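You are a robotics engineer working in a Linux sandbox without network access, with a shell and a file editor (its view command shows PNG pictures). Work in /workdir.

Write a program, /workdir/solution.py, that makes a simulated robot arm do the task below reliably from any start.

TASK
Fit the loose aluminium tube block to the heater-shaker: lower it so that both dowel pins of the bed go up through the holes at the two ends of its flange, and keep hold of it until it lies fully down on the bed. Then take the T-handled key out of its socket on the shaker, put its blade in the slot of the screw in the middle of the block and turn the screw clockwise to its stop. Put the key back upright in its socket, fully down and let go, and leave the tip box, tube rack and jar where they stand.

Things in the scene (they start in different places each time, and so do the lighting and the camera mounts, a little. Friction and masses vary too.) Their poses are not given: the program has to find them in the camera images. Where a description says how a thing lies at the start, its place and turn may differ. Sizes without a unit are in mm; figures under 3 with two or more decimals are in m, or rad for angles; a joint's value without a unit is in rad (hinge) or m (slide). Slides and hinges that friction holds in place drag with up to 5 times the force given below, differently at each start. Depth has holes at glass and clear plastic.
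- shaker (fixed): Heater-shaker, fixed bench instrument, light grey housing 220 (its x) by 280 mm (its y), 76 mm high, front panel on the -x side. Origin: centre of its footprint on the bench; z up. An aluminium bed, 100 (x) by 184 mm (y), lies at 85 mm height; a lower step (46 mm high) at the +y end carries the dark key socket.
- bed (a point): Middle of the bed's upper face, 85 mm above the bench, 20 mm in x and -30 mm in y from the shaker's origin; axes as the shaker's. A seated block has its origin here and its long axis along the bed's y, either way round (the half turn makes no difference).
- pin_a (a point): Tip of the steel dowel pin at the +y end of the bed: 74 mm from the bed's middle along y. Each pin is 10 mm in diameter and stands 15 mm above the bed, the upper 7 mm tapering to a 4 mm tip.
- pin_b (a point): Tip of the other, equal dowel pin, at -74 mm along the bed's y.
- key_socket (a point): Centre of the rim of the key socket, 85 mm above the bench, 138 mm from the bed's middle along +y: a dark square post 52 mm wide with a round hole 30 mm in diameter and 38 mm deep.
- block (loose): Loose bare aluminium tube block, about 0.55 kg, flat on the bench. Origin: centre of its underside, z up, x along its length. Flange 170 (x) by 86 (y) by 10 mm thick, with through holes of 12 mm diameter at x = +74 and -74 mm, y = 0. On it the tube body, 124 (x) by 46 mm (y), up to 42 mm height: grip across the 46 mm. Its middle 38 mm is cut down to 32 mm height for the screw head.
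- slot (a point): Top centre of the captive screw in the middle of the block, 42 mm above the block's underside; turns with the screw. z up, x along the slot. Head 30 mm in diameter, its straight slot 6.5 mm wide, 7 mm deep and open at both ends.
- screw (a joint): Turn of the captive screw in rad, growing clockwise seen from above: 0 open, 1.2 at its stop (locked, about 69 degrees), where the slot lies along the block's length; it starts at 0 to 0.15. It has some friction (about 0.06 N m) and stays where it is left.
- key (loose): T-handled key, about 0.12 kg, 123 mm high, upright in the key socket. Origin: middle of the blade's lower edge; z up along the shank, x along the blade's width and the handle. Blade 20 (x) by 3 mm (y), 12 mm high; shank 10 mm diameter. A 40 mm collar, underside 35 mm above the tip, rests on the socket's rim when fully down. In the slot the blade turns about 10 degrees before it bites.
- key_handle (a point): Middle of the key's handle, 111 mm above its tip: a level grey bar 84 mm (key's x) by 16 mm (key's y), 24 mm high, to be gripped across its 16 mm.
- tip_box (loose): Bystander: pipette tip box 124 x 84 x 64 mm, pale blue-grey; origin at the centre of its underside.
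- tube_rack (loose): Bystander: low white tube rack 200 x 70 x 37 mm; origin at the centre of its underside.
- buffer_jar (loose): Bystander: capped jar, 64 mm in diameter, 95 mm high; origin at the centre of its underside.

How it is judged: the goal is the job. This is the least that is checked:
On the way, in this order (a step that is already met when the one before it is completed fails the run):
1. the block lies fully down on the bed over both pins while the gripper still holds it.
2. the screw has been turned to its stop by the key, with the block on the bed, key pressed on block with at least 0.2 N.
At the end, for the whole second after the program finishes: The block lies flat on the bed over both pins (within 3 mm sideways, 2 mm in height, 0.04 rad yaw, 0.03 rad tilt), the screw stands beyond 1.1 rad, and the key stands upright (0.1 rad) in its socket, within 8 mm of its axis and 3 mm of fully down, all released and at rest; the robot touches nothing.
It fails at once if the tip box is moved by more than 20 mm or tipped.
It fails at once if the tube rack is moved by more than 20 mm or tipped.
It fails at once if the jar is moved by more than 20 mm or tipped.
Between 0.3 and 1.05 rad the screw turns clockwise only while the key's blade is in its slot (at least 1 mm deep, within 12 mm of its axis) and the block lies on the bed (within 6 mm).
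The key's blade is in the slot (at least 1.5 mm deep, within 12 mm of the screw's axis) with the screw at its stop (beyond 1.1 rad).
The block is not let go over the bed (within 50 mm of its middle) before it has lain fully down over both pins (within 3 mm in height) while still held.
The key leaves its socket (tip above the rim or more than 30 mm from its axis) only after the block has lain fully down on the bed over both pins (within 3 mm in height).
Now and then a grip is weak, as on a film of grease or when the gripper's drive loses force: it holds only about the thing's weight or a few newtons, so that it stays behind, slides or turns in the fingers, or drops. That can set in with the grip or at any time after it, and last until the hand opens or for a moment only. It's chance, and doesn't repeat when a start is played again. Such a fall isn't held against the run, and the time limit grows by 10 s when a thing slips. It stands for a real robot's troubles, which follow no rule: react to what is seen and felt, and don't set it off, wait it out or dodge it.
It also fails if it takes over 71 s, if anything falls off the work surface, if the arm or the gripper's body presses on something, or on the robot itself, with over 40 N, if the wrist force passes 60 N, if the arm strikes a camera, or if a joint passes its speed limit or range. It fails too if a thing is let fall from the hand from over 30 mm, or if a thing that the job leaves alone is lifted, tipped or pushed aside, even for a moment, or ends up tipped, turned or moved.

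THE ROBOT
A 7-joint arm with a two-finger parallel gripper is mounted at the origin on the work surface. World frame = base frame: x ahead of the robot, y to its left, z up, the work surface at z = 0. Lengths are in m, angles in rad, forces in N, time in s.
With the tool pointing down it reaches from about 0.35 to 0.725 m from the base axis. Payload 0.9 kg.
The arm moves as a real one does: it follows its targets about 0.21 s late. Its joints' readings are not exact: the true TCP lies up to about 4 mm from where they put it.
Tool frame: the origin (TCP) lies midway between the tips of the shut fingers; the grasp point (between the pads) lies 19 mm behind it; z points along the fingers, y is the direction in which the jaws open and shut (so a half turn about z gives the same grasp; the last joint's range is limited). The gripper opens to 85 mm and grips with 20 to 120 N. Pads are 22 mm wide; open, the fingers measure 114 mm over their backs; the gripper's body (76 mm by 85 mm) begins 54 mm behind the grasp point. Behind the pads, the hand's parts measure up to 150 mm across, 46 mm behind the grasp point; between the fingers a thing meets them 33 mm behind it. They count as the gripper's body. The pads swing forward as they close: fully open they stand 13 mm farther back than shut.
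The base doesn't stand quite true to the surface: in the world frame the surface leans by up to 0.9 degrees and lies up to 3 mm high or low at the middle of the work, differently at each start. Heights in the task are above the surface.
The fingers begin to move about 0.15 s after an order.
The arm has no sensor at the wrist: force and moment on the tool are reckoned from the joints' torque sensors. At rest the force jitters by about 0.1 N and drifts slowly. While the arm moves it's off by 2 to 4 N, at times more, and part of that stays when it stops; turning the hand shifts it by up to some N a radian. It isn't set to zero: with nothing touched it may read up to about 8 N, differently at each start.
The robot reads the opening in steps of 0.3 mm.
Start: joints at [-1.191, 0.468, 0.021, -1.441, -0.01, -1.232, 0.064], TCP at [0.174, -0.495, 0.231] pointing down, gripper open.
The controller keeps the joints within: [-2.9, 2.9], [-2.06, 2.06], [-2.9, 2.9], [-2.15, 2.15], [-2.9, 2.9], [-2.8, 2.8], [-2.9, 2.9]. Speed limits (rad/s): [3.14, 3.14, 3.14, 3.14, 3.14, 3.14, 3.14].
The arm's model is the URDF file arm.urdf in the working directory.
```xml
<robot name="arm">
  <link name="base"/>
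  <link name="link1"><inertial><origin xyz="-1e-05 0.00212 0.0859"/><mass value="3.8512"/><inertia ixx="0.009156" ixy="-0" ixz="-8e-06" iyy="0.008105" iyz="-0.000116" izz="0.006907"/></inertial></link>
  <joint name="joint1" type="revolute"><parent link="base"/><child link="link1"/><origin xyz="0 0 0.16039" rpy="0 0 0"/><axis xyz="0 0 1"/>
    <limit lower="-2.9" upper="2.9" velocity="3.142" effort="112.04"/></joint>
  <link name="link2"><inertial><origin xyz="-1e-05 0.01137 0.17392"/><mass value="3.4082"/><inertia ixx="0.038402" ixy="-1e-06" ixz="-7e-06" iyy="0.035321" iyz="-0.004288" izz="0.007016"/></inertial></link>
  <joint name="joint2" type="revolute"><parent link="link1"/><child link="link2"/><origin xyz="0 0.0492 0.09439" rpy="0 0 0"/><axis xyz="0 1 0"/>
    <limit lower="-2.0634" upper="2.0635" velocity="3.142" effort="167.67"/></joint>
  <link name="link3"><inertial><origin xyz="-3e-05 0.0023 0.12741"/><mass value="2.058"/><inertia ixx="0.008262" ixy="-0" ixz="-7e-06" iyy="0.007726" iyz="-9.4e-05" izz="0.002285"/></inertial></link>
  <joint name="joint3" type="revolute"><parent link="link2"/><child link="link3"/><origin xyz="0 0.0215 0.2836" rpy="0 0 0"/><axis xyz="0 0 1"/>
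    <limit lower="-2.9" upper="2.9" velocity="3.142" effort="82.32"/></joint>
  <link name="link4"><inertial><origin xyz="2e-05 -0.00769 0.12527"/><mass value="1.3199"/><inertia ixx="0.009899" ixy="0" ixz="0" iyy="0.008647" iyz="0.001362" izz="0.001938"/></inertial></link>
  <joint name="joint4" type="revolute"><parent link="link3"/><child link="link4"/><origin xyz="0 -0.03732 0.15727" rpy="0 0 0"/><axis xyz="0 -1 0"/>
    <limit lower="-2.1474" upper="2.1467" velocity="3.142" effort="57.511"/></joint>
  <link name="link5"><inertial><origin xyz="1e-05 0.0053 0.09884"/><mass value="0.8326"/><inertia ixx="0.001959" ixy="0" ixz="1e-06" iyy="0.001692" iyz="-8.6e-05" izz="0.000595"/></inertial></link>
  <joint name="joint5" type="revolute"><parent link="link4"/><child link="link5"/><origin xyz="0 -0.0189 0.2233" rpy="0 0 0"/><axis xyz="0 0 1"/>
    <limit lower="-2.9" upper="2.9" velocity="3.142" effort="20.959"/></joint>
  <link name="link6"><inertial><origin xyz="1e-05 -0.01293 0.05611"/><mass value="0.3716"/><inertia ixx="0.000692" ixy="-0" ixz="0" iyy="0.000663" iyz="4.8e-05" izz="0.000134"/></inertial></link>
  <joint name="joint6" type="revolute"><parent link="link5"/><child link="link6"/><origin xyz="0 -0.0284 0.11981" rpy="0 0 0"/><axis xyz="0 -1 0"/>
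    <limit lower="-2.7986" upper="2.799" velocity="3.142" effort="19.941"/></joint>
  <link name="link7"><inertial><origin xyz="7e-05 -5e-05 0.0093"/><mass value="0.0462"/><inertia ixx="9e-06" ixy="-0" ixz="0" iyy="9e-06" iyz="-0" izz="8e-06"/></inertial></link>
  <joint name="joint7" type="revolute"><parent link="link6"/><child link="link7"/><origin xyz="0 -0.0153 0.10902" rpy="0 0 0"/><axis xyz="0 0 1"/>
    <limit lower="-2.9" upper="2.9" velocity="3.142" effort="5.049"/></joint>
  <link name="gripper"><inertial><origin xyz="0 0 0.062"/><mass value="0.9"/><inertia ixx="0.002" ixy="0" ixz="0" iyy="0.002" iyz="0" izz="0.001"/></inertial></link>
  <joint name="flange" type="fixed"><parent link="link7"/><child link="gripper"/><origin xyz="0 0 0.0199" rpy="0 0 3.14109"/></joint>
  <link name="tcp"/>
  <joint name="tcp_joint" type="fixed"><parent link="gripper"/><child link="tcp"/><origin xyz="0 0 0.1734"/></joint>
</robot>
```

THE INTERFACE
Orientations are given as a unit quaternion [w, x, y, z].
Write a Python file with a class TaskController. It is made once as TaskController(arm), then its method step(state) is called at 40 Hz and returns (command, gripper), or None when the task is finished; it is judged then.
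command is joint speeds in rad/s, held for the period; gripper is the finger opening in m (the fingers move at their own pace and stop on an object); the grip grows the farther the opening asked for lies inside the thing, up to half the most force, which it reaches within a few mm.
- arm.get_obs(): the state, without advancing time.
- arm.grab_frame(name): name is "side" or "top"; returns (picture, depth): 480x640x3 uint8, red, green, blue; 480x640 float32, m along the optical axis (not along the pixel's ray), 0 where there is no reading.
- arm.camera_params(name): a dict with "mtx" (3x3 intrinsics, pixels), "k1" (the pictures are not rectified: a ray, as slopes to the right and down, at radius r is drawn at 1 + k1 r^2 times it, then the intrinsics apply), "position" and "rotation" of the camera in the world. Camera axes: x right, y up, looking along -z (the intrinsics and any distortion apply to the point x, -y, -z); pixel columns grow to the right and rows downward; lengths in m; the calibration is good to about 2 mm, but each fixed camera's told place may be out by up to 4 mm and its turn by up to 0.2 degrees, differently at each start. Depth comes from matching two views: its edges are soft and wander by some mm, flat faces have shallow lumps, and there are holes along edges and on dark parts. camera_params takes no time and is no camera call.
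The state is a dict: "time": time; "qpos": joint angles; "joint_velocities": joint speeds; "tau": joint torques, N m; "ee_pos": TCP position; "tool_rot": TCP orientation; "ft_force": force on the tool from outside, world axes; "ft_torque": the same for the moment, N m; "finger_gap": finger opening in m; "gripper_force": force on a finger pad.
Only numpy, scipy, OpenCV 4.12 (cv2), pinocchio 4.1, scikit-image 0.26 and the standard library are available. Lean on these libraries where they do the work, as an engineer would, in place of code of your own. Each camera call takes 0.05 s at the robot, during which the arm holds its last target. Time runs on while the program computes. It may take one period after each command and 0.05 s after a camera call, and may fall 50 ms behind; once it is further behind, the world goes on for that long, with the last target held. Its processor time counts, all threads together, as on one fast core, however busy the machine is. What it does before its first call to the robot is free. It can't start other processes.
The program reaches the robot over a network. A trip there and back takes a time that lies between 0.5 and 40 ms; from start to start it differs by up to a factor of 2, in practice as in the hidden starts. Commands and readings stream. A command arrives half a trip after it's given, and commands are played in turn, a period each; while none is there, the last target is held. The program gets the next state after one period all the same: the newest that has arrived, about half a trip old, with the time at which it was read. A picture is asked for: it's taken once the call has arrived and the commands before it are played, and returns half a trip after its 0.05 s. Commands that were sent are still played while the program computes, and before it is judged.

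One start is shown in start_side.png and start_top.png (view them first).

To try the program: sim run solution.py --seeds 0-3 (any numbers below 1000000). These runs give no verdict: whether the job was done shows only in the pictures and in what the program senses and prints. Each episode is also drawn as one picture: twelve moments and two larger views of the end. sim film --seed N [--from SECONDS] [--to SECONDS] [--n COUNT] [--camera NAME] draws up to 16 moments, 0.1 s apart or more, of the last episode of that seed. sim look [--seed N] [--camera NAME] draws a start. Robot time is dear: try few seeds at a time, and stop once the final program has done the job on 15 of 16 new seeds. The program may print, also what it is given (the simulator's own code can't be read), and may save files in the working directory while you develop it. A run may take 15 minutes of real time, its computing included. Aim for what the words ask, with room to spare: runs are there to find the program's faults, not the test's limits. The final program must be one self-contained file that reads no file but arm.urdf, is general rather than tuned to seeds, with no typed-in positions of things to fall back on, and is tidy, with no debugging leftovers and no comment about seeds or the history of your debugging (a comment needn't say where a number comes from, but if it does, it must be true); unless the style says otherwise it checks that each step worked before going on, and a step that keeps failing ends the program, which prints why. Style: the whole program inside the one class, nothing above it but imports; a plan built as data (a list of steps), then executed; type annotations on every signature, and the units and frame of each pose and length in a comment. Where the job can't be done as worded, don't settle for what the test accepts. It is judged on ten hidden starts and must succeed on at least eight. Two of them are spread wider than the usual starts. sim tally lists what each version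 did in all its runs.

View /workdir/start_side.png

View /workdir/start_top.png

```bash
cd /workdir; ls -la; sim --help; sim run --help; sim look --help; sim film --help; nproc; python -V; cat arm.urdf | head -5
```

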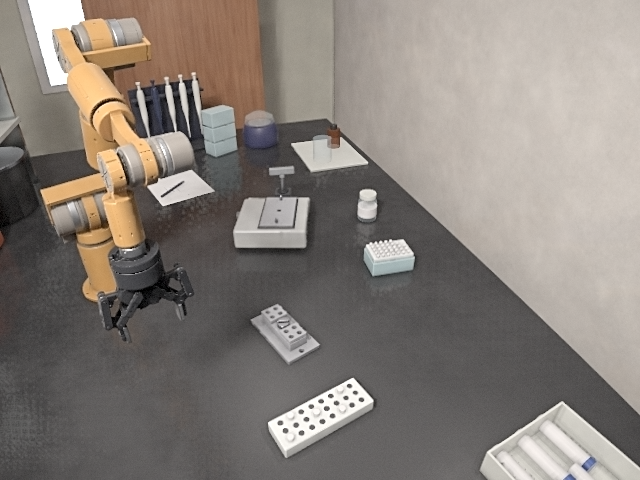

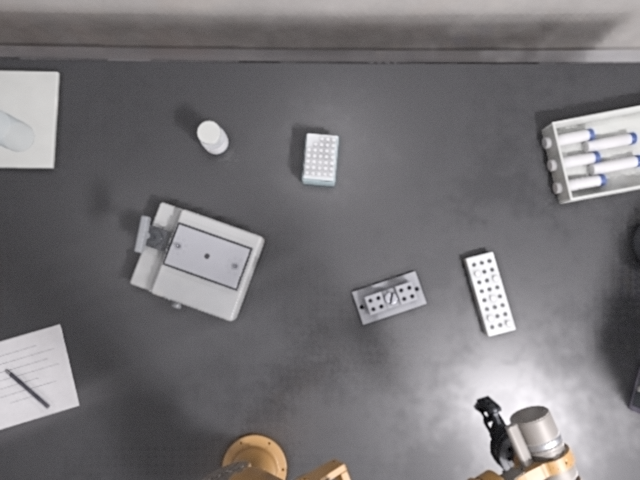

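```text
total 780
drwxr-xr-x  3 agent agent   4096 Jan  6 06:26 .
drwxr-xr-x 23 root  root    4096 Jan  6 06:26 ..
-rw-r--r--  1 agent agent   3454 Jan  1  1970 arm.urdf
drwxr-xr-x  2 agent agent   4096 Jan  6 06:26 pics
-rw-r--r--  1 agent agent 415927 Jan  1  1970 start_side.png
-rw-r--r--  1 agent agent 364501 Jan  1  1970 start_top.png
usage: sim [-h] {run,look,film,tally} ...

positional arguments:
  {run,look,film,tally}

options:
  -h, --help            show this help message and exit
usage: sim run [-h] [--seeds SEEDS] [--film] program

positional arguments:
  program

options:
  -h, --help     show this help message and exit
  --seeds SEEDS
  --film
usage: sim look [-h] [--seed SEED] [--camera CAMERA]

options:
  -h, --help       show this help message and exit
  --seed SEED
  --camera CAMERA
usage: sim film [-h] [--seed SEED] [--from START] [--to STOP] [--n N]
                [--camera CAMERA]

options:
  -h, --help       show this help message and exit
  --seed SEED
  --from START
  --to STOP
  --n N
  --camera CAMERA
4
Python 3.13.15
<robot name="arm">
  <link name="base"/>
  <link name="link1"><inertial><origin xyz="-1e-05 0.00212 0.0859"/><mass value="3.8512"/><inertia ixx="0.009156" ixy="-0" ixz="-8e-06" iyy="0.008105" iyz="-0.000116" izz="0.006907"/></inertial></link>
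  <joint name="joint1" type="revolute"><parent link="base"/><child link="link1"/><origin xyz="0 0 0.16039" rpy="0 0 0"/><axis xyz="0 0 1"/>
    <limit lower="-2.9" upper="2.9" velocity="3.142" effort="112.04"/></joint>
```

```bash
cd /workdir; mkdir -p data dev; cat > dev/cap.py <<'E'
import numpy as np, pickle, time, os
class TaskController:
    def __init__(self, arm):
        self.arm=arm; self.n=0
    def step(self, s):
        d={'state':s}
        for c in ('top','side'):
            d[c]=[self.arm.grab_frame(c) for _ in range(4)]
            d[c+'_p']=self.arm.camera_params(c)
        print(s, d['top_p'], d['side_p'], self.arm.get_obs()['time'])
        k=len(os.listdir('data'))
        pickle.dump(d,open(f'data/cap_{time.time_ns()}.pkl','wb'))
        return None
E
time sim run dev/cap.py --seeds 0-1; ls -la data pics
```

```text
seed 0: ran (1.86 s)
  peaks (forces smoothed over 0.04 s; joint_speed as a share of its limit): {'wrist_N': 0.06, 'joint_speed': 0.0}
  printed:
    {'time': 0.0, 'qpos': array([-1.19060187,  0.46903088,  0.02056875, -1.44211544, -0.00968652,
           -1.23201352,  0.06440985]), 'joint_velocities': array([-0.00299628, -0.00110908, -0.00217159, -0.00018398,  0.00200545,
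            0.00576829,  0.00040271]), 'tau': array([ -1.72530815, -29.13523171,  -2.44456298,   9.93487814,
            -1.31639836,   0.38885198,   0.10085129]), 'ee_pos': array([ 0.17394617, -0.49497029,  0.23068601]), 'tool_rot': array([-4.55449923e-04,  8.15927729e-01, -5.78153437e-01, -5.80655753e-04]), 'ft_force': array([ 2.32802862,  2.21644765, -3.56850863]), 'ft_torque': array([ 0.36264274, -0.22806521,  0.09421323]), 'gripper_force': 0.0, 'finger_gap': 0.085412} {'mtx': array([[481.2937215 ,   0.        , 312.81668891],
           [  0.        , 481.2937215 , 236.60984364],
           [  0.        ,   0.        ,   1.        ]]), 'k1': 0.03118838068761329, 'position': array([ 0.44932502, -0.15994038,  1.25320674]), 'rotation': array([-0.70400103, -0.03769607,  0.03357904,  0.70840243])} {'mtx': array([[438.21084995,   0.        , 309.70901018],
           [  0.        , 438.21084995, 238.09519617],
           [  0.        ,   0.        ,   1.        ]]), 'k1': -0.09251934048073185, 'position': array([ 0.30547237, -1.09187964,  0.71021081]), 'rotation': array([ 0.8637454 ,  0.48580903, -0.06845116, -0.11509954])} 0.55
seed 1: ran (1.92 s)
  peaks (forces smoothed over 0.04 s; joint_speed as a share of its limit): {'wrist_N': 0.02, 'joint_speed': 0.0}
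  printed:
    {'time': 0.0, 'qpos': array([-1.19060857,  0.46904791,  0.0205515 , -1.44211929, -0.0096907 ,
           -1.23199445,  0.0643971 ]), 'joint_velocities': array([-0.00252627, -0.00037734,  0.00310279,  0.00290771,  0.00159212,
            0.00104671,  0.00165089]), 'tau': array([  1.06956315, -22.25483504,  -0.43720658,   7.71921201,
            -0.23548085,  -0.4472159 ,  -0.03339241]), 'ee_pos': array([ 0.17393508, -0.49497716,  0.23067673]), 'tool_rot': array([-4.51150195e-04,  8.15925439e-01, -5.78156669e-01, -5.84467396e-04]), 'ft_force': array([-0.29376959, -3.722944  , -0.96362599]), 'ft_torque': array([-0.01549145,  0.0056217 , -0.03549759]), 'gripper_force': 0.0, 'finger_gap': 0.085412} {'mtx': array([[481.2937215 ,   0.        , 312.81668891],
           [  0.        , 481.2937215 , 236.60984364],
           [  0.        ,   0.        ,   1.        ]]), 'k1': 0.03118838068761329, 'position': array([ 0.44979756, -0.13861172,  1.27456772]), 'rotation': array([-0.69909171, -0.03447795,  0.03480258,  0.71335183])} {'mtx': array([[438.21084995,   0.        , 309.70901018],
           [  0.        , 438.21084995, 238.09519617],
           [  0.        ,   0.        ,   1.        ]]), 'k1': -0.09251934048073185, 'position': array([ 0.31388754, -1.07077925,  0.73327229]), 'rotation': array([ 0.86719559,  0.47678114, -0.05330439, -0.13345484])} 0.6167
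2 run
data:
total 33616
drwxr-xr-x 2 agent agent     4096 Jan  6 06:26 .
drwxr-xr-x 5 agent agent     4096 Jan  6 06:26 ..
-rw-r--r-- 1 agent agent 17205337 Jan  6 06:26 cap_1799216805477384862.pkl
-rw-r--r-- 1 agent agent 17205337 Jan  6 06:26 cap_1799216805542161408.pkl

pics:
total 8
drwxr-xr-x 2 agent agent 4096 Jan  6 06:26 .
drwxr-xr-x 5 agent agent 4096 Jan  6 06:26 ..

real	0m4.299s
user	0m0.024s
sys	0m0.000s
```

```bash
cd /workdir; sim run dev/cap.py --seeds 2-11 | grep -c ran; cat > dev/v.py <<'E'
import pickle,glob,cv2,numpy as np
fs=sorted(glob.glob('data/cap_*'))
T=[];S=[]
for f in fs:
    d=pickle.load(open(f,'rb'))
    T.append(d['top'][0][0][...,::-1]);S.append(d['side'][0][0][...,::-1])
    print(d['top_p']['position'],d['side_p']['position'])
for n,L in(('t',T),('s',S)):
    cv2.imwrite(f'dev/{n}.png',np.vstack([np.hstack(L[i:i+3]) for i in range(0,12,3)]))
E
python dev/v.py; python -c "import matplotlib; print(matplotlib.__version__)"
```

View /workdir/dev/t.png

View /workdir/dev/s.png

```text
10
[ 0.44979756 -0.13861172  1.27456772] [ 0.31388754 -1.07077925  0.73327229]
[ 0.44932502 -0.15994038  1.25320674] [ 0.30547237 -1.09187964  0.71021081]
[ 0.44323387 -0.14345843  1.26384958] [ 0.28912784 -1.08386877  0.72100941]
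[ 0.44027671 -0.13502657  1.2755696 ] [ 0.29855712 -1.07643736  0.73998901]
[ 0.43791413 -0.14417867  1.27367028] [ 0.27431276 -1.06704424  0.70464637]
[ 0.44589611 -0.1490848   1.28157182] [ 0.32712868 -1.0958535   0.75160928]
[ 0.4715438  -0.12800666  1.26765749] [ 0.32438258 -1.0822169   0.75473074]
[ 0.48448236 -0.15696732  1.26880427] [ 0.31405456 -1.0891341   0.7296462 ]
[ 0.42243444 -0.16334043  1.25707828] [ 0.28221876 -1.10016813  0.72247189]
[ 0.45491013 -0.13397659  1.27729492] [ 0.32625842 -1.066054    0.74529261]
[ 0.48268436 -0.1548375   1.28543504] [ 0.330199   -1.07307166  0.75164808]
[ 0.43351529 -0.1408051   1.27961584] [ 0.30692884 -1.08409246  0.75625907]
Traceback (most recent call last):
  File "<string>", line 1, in <module>
    import matplotlib; print(matplotlib.__version__)
    ^^^^^^^^^^^^^^^^^
ModuleNotFoundError: No module named 'matplotlib'
```

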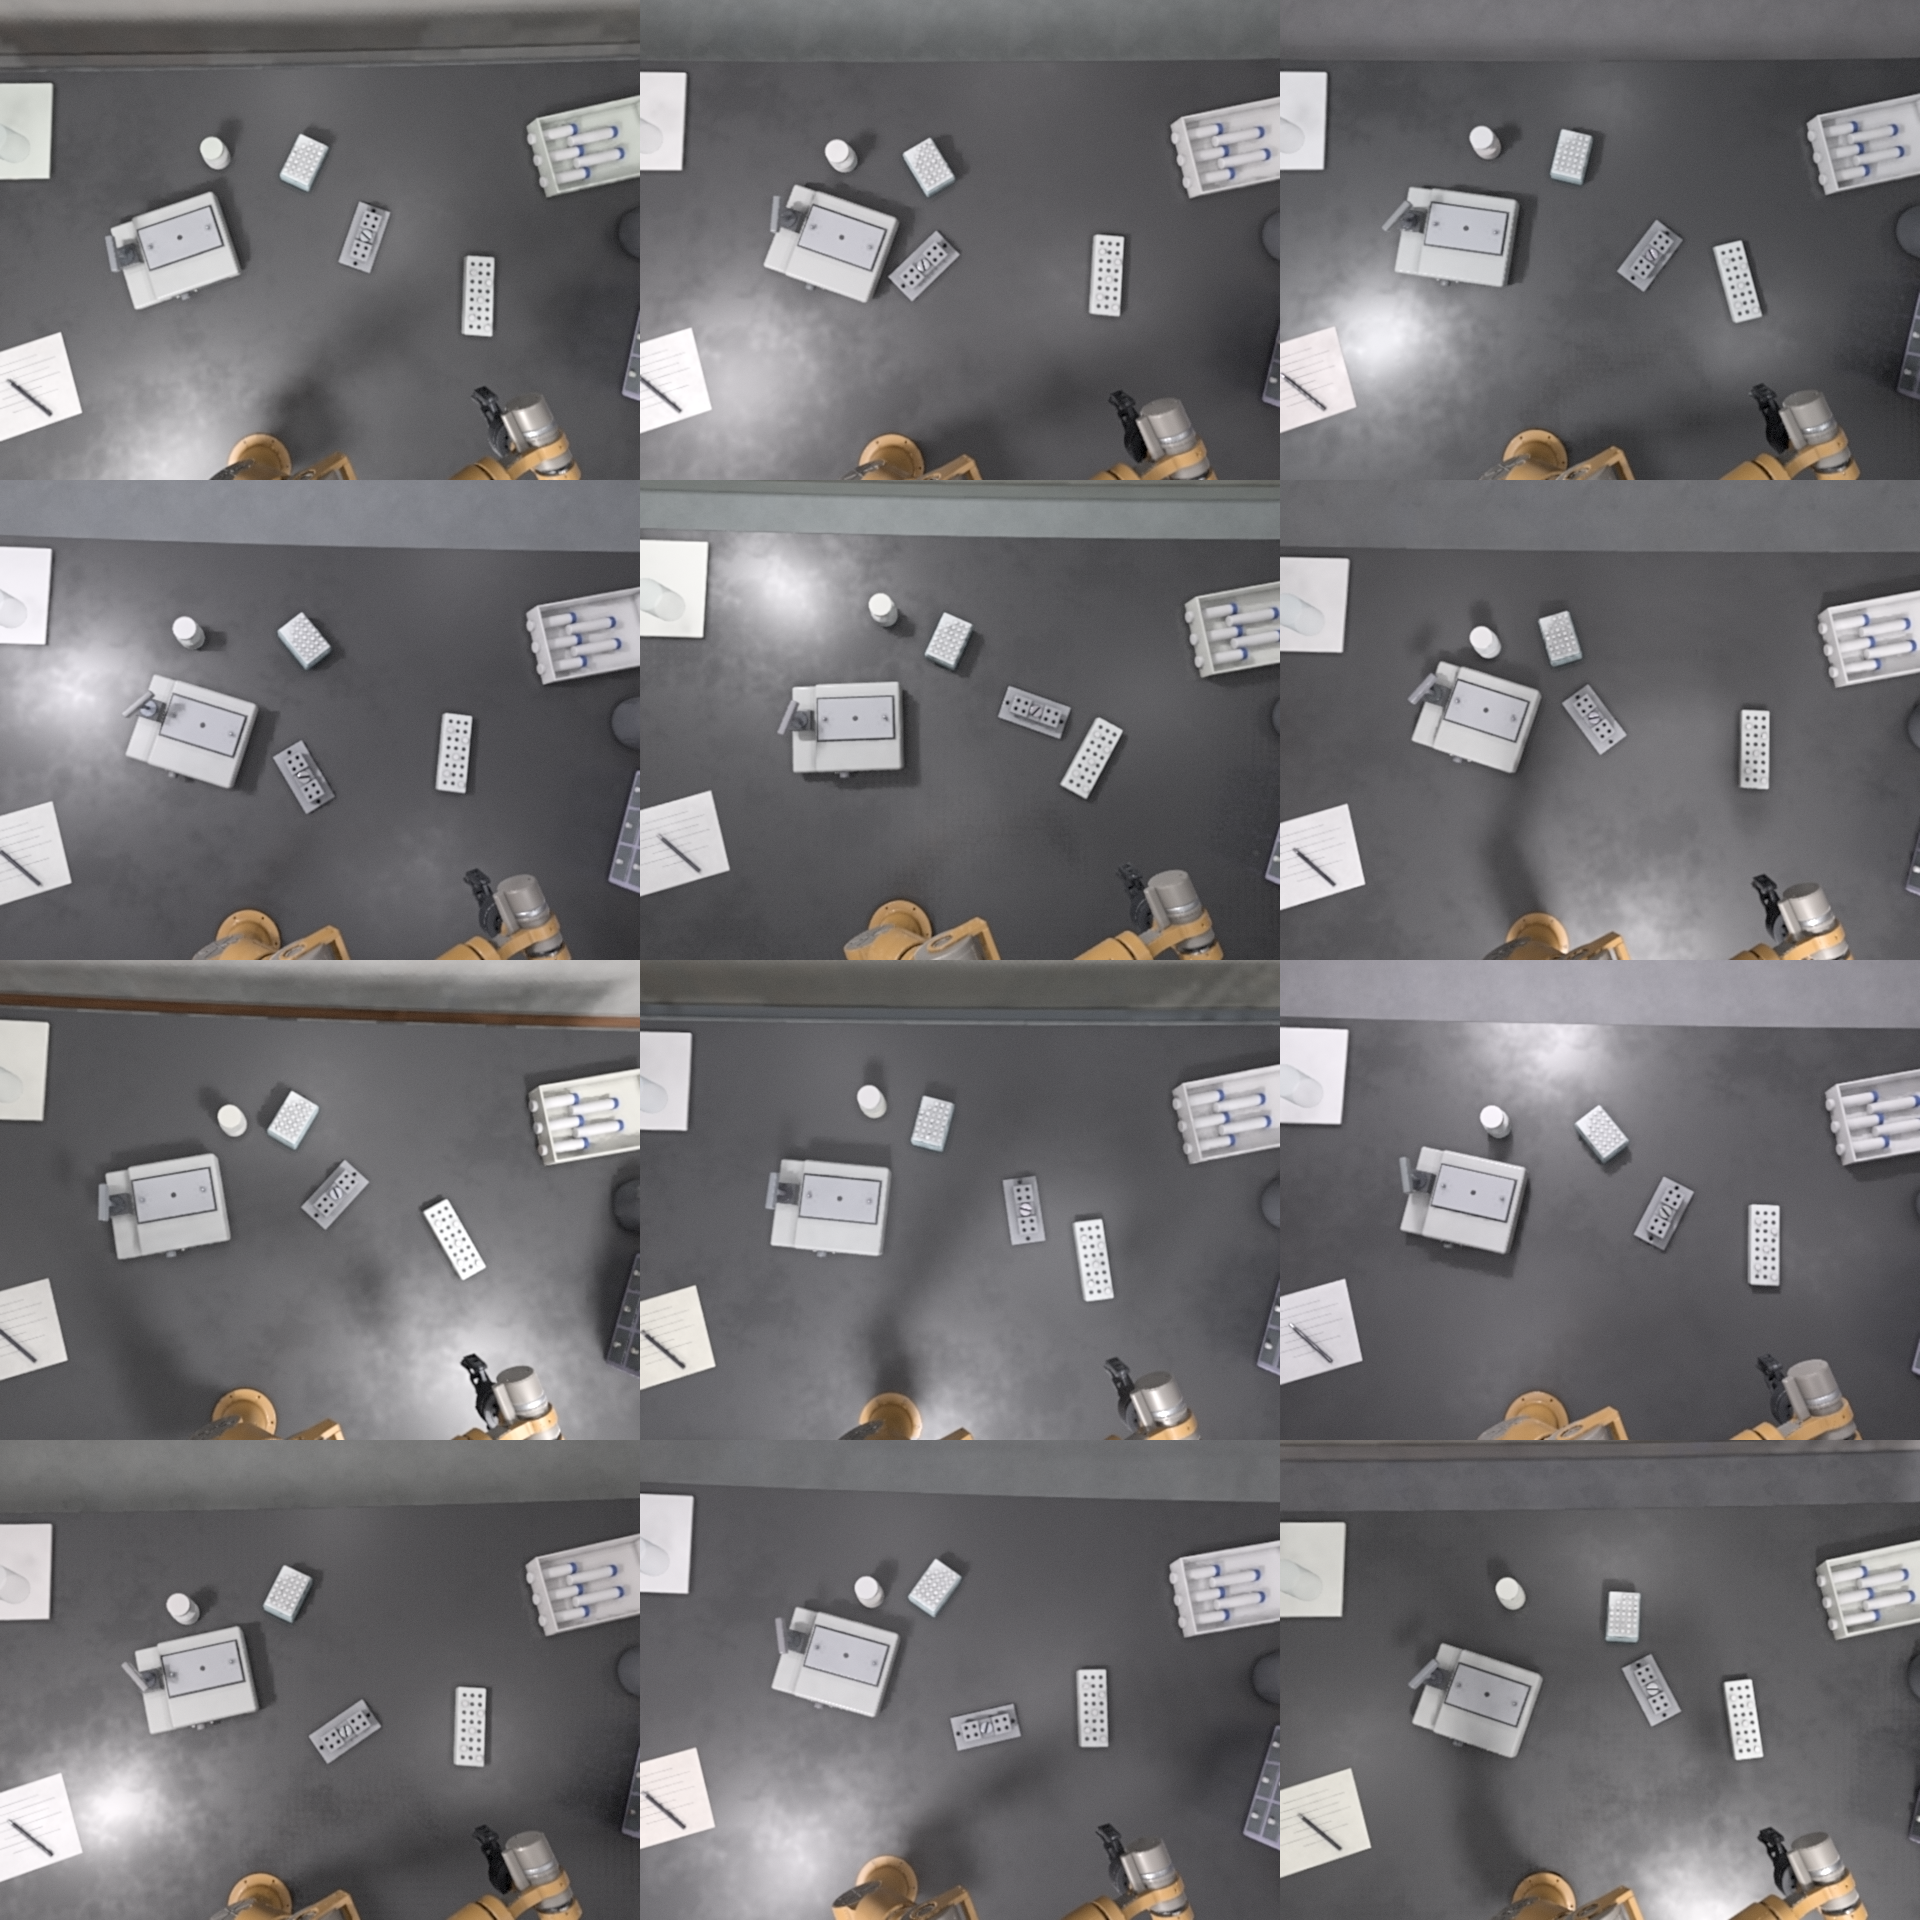

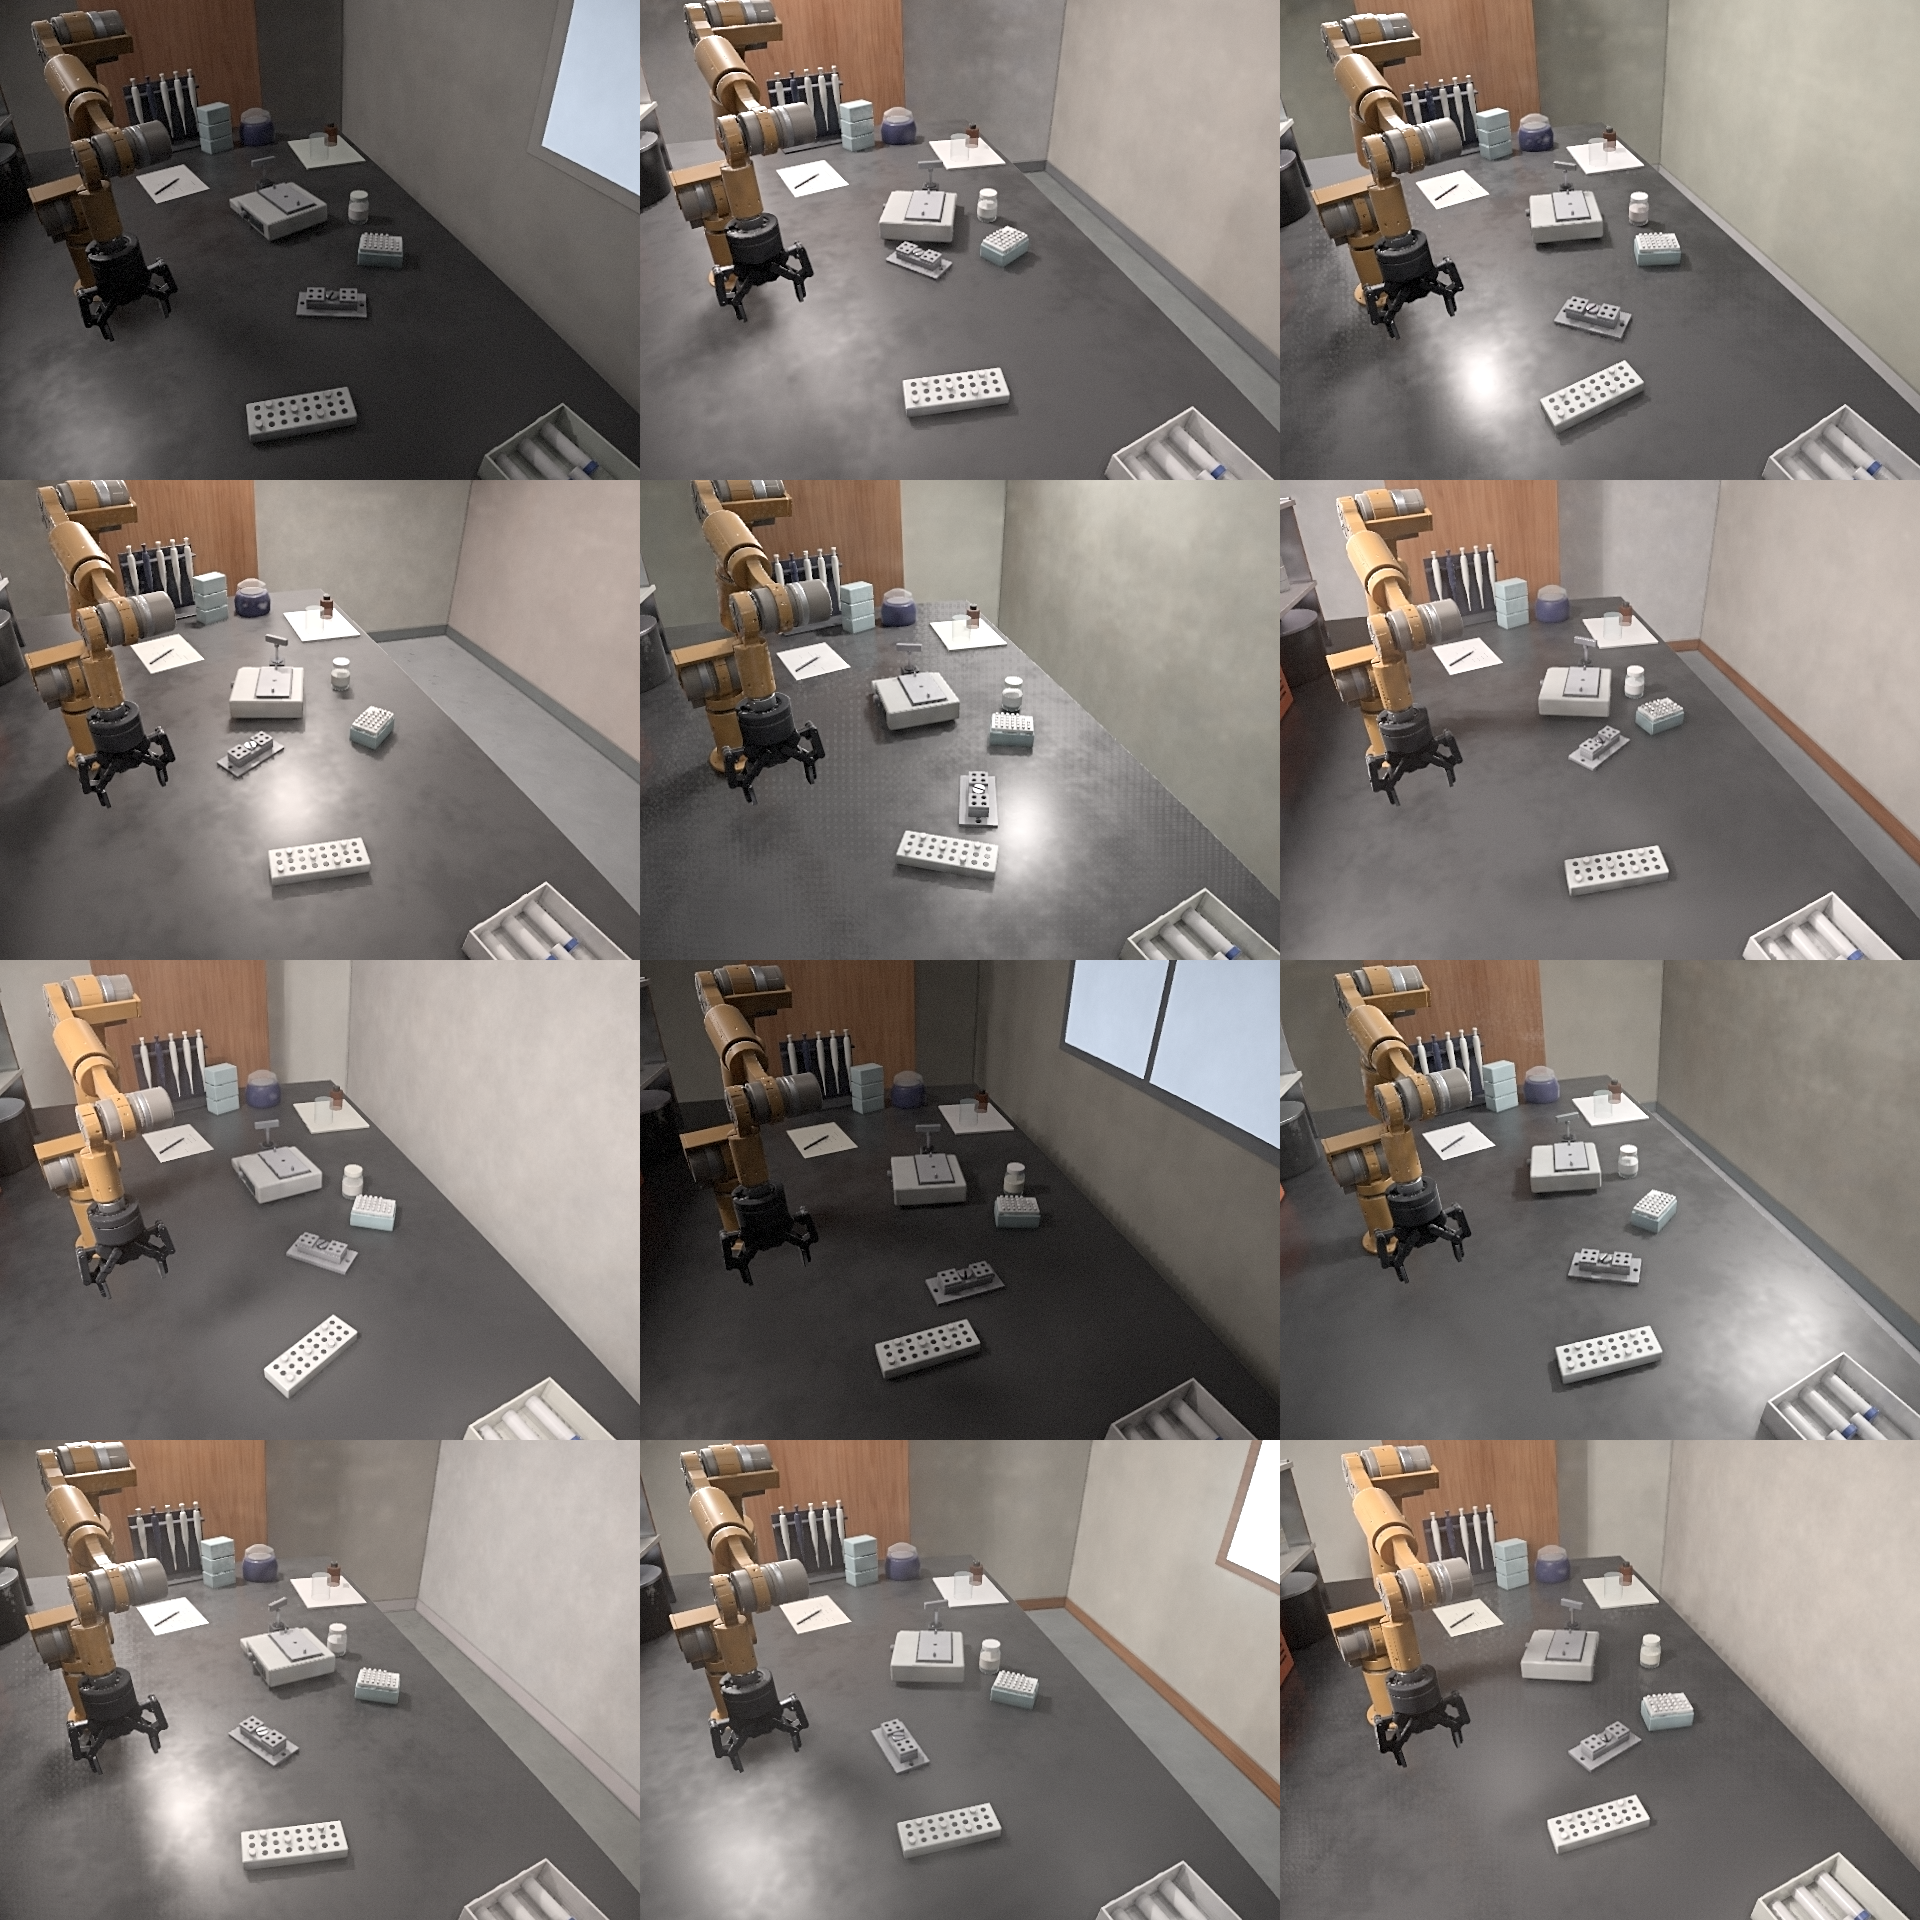

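```bash
cd /workdir; cat > dev/cam.py <<'E'
import pickle,glob,cv2,numpy as np
from scipy.spatial.transform import Rotation as Rot
fs=sorted(glob.glob('/workdir/data/cap_*'))
def load(i): return pickle.load(open(fs[i],'rb'))
def RR(p): return Rot.from_quat(p['rotation'],scalar_first=True).as_matrix()@np.diag([1,-1,-1])
def proj(p,X):
    c=(X-p['position'])@RR(p); u=c[...,:2]/c[...,2:]; u=u*(1+p['k1']*(u**2).sum(-1,keepdims=True))
    return u*np.diag(p['mtx'])[:2]+p['mtx'][:2,2]
def cloud(p,D):
    v,u=np.mgrid[:480,:640]; d=(np.stack([u,v],-1)-p['mtx'][:2,2])/np.diag(p['mtx'])[:2]; x=d.copy()
    for _ in range(8): x=d/(1+p['k1']*(x**2).sum(-1,keepdims=True))
    return (np.concatenate([x,np.ones((480,640,1))],-1)*D[...,None])@RR(p).T+p['position']
def plane(P,ok):
    m=ok&(abs(P[...,2])<.02)&(P[...,0]>.2)&(P[...,0]<.85)&(abs(P[...,1]+.05)<.55)
    Q=P[m];A=np.c_[Q[:,:2],np.ones(len(Q))];k=np.ones(len(Q),bool)
    for t in(.008,.004,.003,.003):
        c=np.linalg.lstsq(A[k],Q[k,2],rcond=None)[0];k=abs(A@c-Q[:,2])<t
    return c,(A@c-Q[:,2])[k].std()
E
cat > dev/v2.py <<'E'
from cam import *
rows=[]
for i in range(12):
    d=load(i);o=[]
    for c in('top','side'):
        D=d[c][0][1];P=cloud(d[c+'_p'],D);cf,s=plane(P,D>0);o.append((np.round(cf*1000,1),round(cf@[.5,0,1]*1000,1),round(s*1000,2)))
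    print(o)
    if i<3:
        D=d['top'][0][1];P=cloud(d['top_p'],D);cf,s=plane(P,D>0);h=P[...,2]-P[...,:2]@cf[:2]-cf[2]
        im=cv2.applyColorMap(np.clip((h+.01)/.12*255,0,255).astype(np.uint8),cv2.COLORMAP_TURBO);im[D==0]=0
        rgb=d['top'][0][0][...,::-1]
        rows.append(np.vstack([cv2.resize(x[170:320,90:410],None,fx=5,fy=5,interpolation=cv2.INTER_CUBIC if x is rgb else cv2.INTER_NEAREST) for x in(rgb,im)]))
        a,b=d['top'][0],d['top'][1];m=(a[1]>0)&(b[1]>0)
        print('noise',(a[0].astype(float)-b[0]).std(),np.median(abs(a[1]-b[1])[m]))
for i,r in enumerate(rows):cv2.imwrite(f'dev/z{i}.png',r)
E
python dev/v2.py
```

View /workdir/dev/z0.png

View /workdir/dev/z1.png

```text
[(array([-12.6,   2.9,  10.5]), np.float64(4.2), np.float64(1.65)), (array([-14.5,  -1.5,   4.6]), np.float64(-2.6), np.float64(1.58))]
noise 2.20822840724818 0.002969861
[(array([-0.5,  9.4,  5.7]), np.float64(5.5), np.float64(1.63)), (array([-4.1, 10.2,  4.4]), np.float64(2.4), np.float64(1.58))]
noise 2.2307910588457553 0.002876401
[(array([-0.9, 13.1, -0.6]), np.float64(-1.1), np.float64(1.63)), (array([-0.3, 14.3,  4.4]), np.float64(4.2), np.float64(1.58))]
noise 2.332601405589939 0.0029245615
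[(array([ 4.9, 10.4,  2.7]), np.float64(5.2), np.float64(1.63)), (array([ 6.2, 11.3, -2.2]), np.float64(0.9), np.float64(1.57))]
[(array([ 14.4,   2. , -10.8]), np.float64(-3.6), np.float64(1.64)), (array([ 15.4,   0.1, -14.5]), np.float64(-6.8), np.float64(1.55))]
[(array([-9.6, -3.1,  3.4]), np.float64(-1.5), np.float64(1.63)), (array([-9.5, -0.6,  8.7]), np.float64(3.9), np.float64(1.59))]
[(array([-6. , -1.1,  2.3]), np.float64(-0.7), np.float64(1.63)), (array([-7.6, -4.1, -0.8]), np.float64(-4.6), np.float64(1.59))]
[(array([-9.8, -1. ,  9.8]), np.float64(4.9), np.float64(1.63)), (array([-6.5,  1.3,  7.8]), np.float64(4.5), np.float64(1.56))]
[(array([ 9.3, 11.2, -5.9]), np.float64(-1.3), np.float64(1.63)), (array([ 7. , 10.5, -0.1]), np.float64(3.4), np.float64(1.57))]
[(array([-10.5,  -6. ,   5.7]), np.float64(0.4), np.float64(1.63)), (array([-12.8,  -2.1,   6.7]), np.float64(0.3), np.float64(1.56))]
[(array([-11.3,   8. ,   5.7]), np.float64(0.1), np.float64(1.64)), (array([-13.2,   8. ,  11.6]), np.float64(5.0), np.float64(1.59))]
[(array([ 4.1, -6. , -6. ]), np.float64(-3.9), np.float64(1.64)), (array([ 4. , -4.9, -3.3]), np.float64(-1.3), np.float64(1.6))]
```

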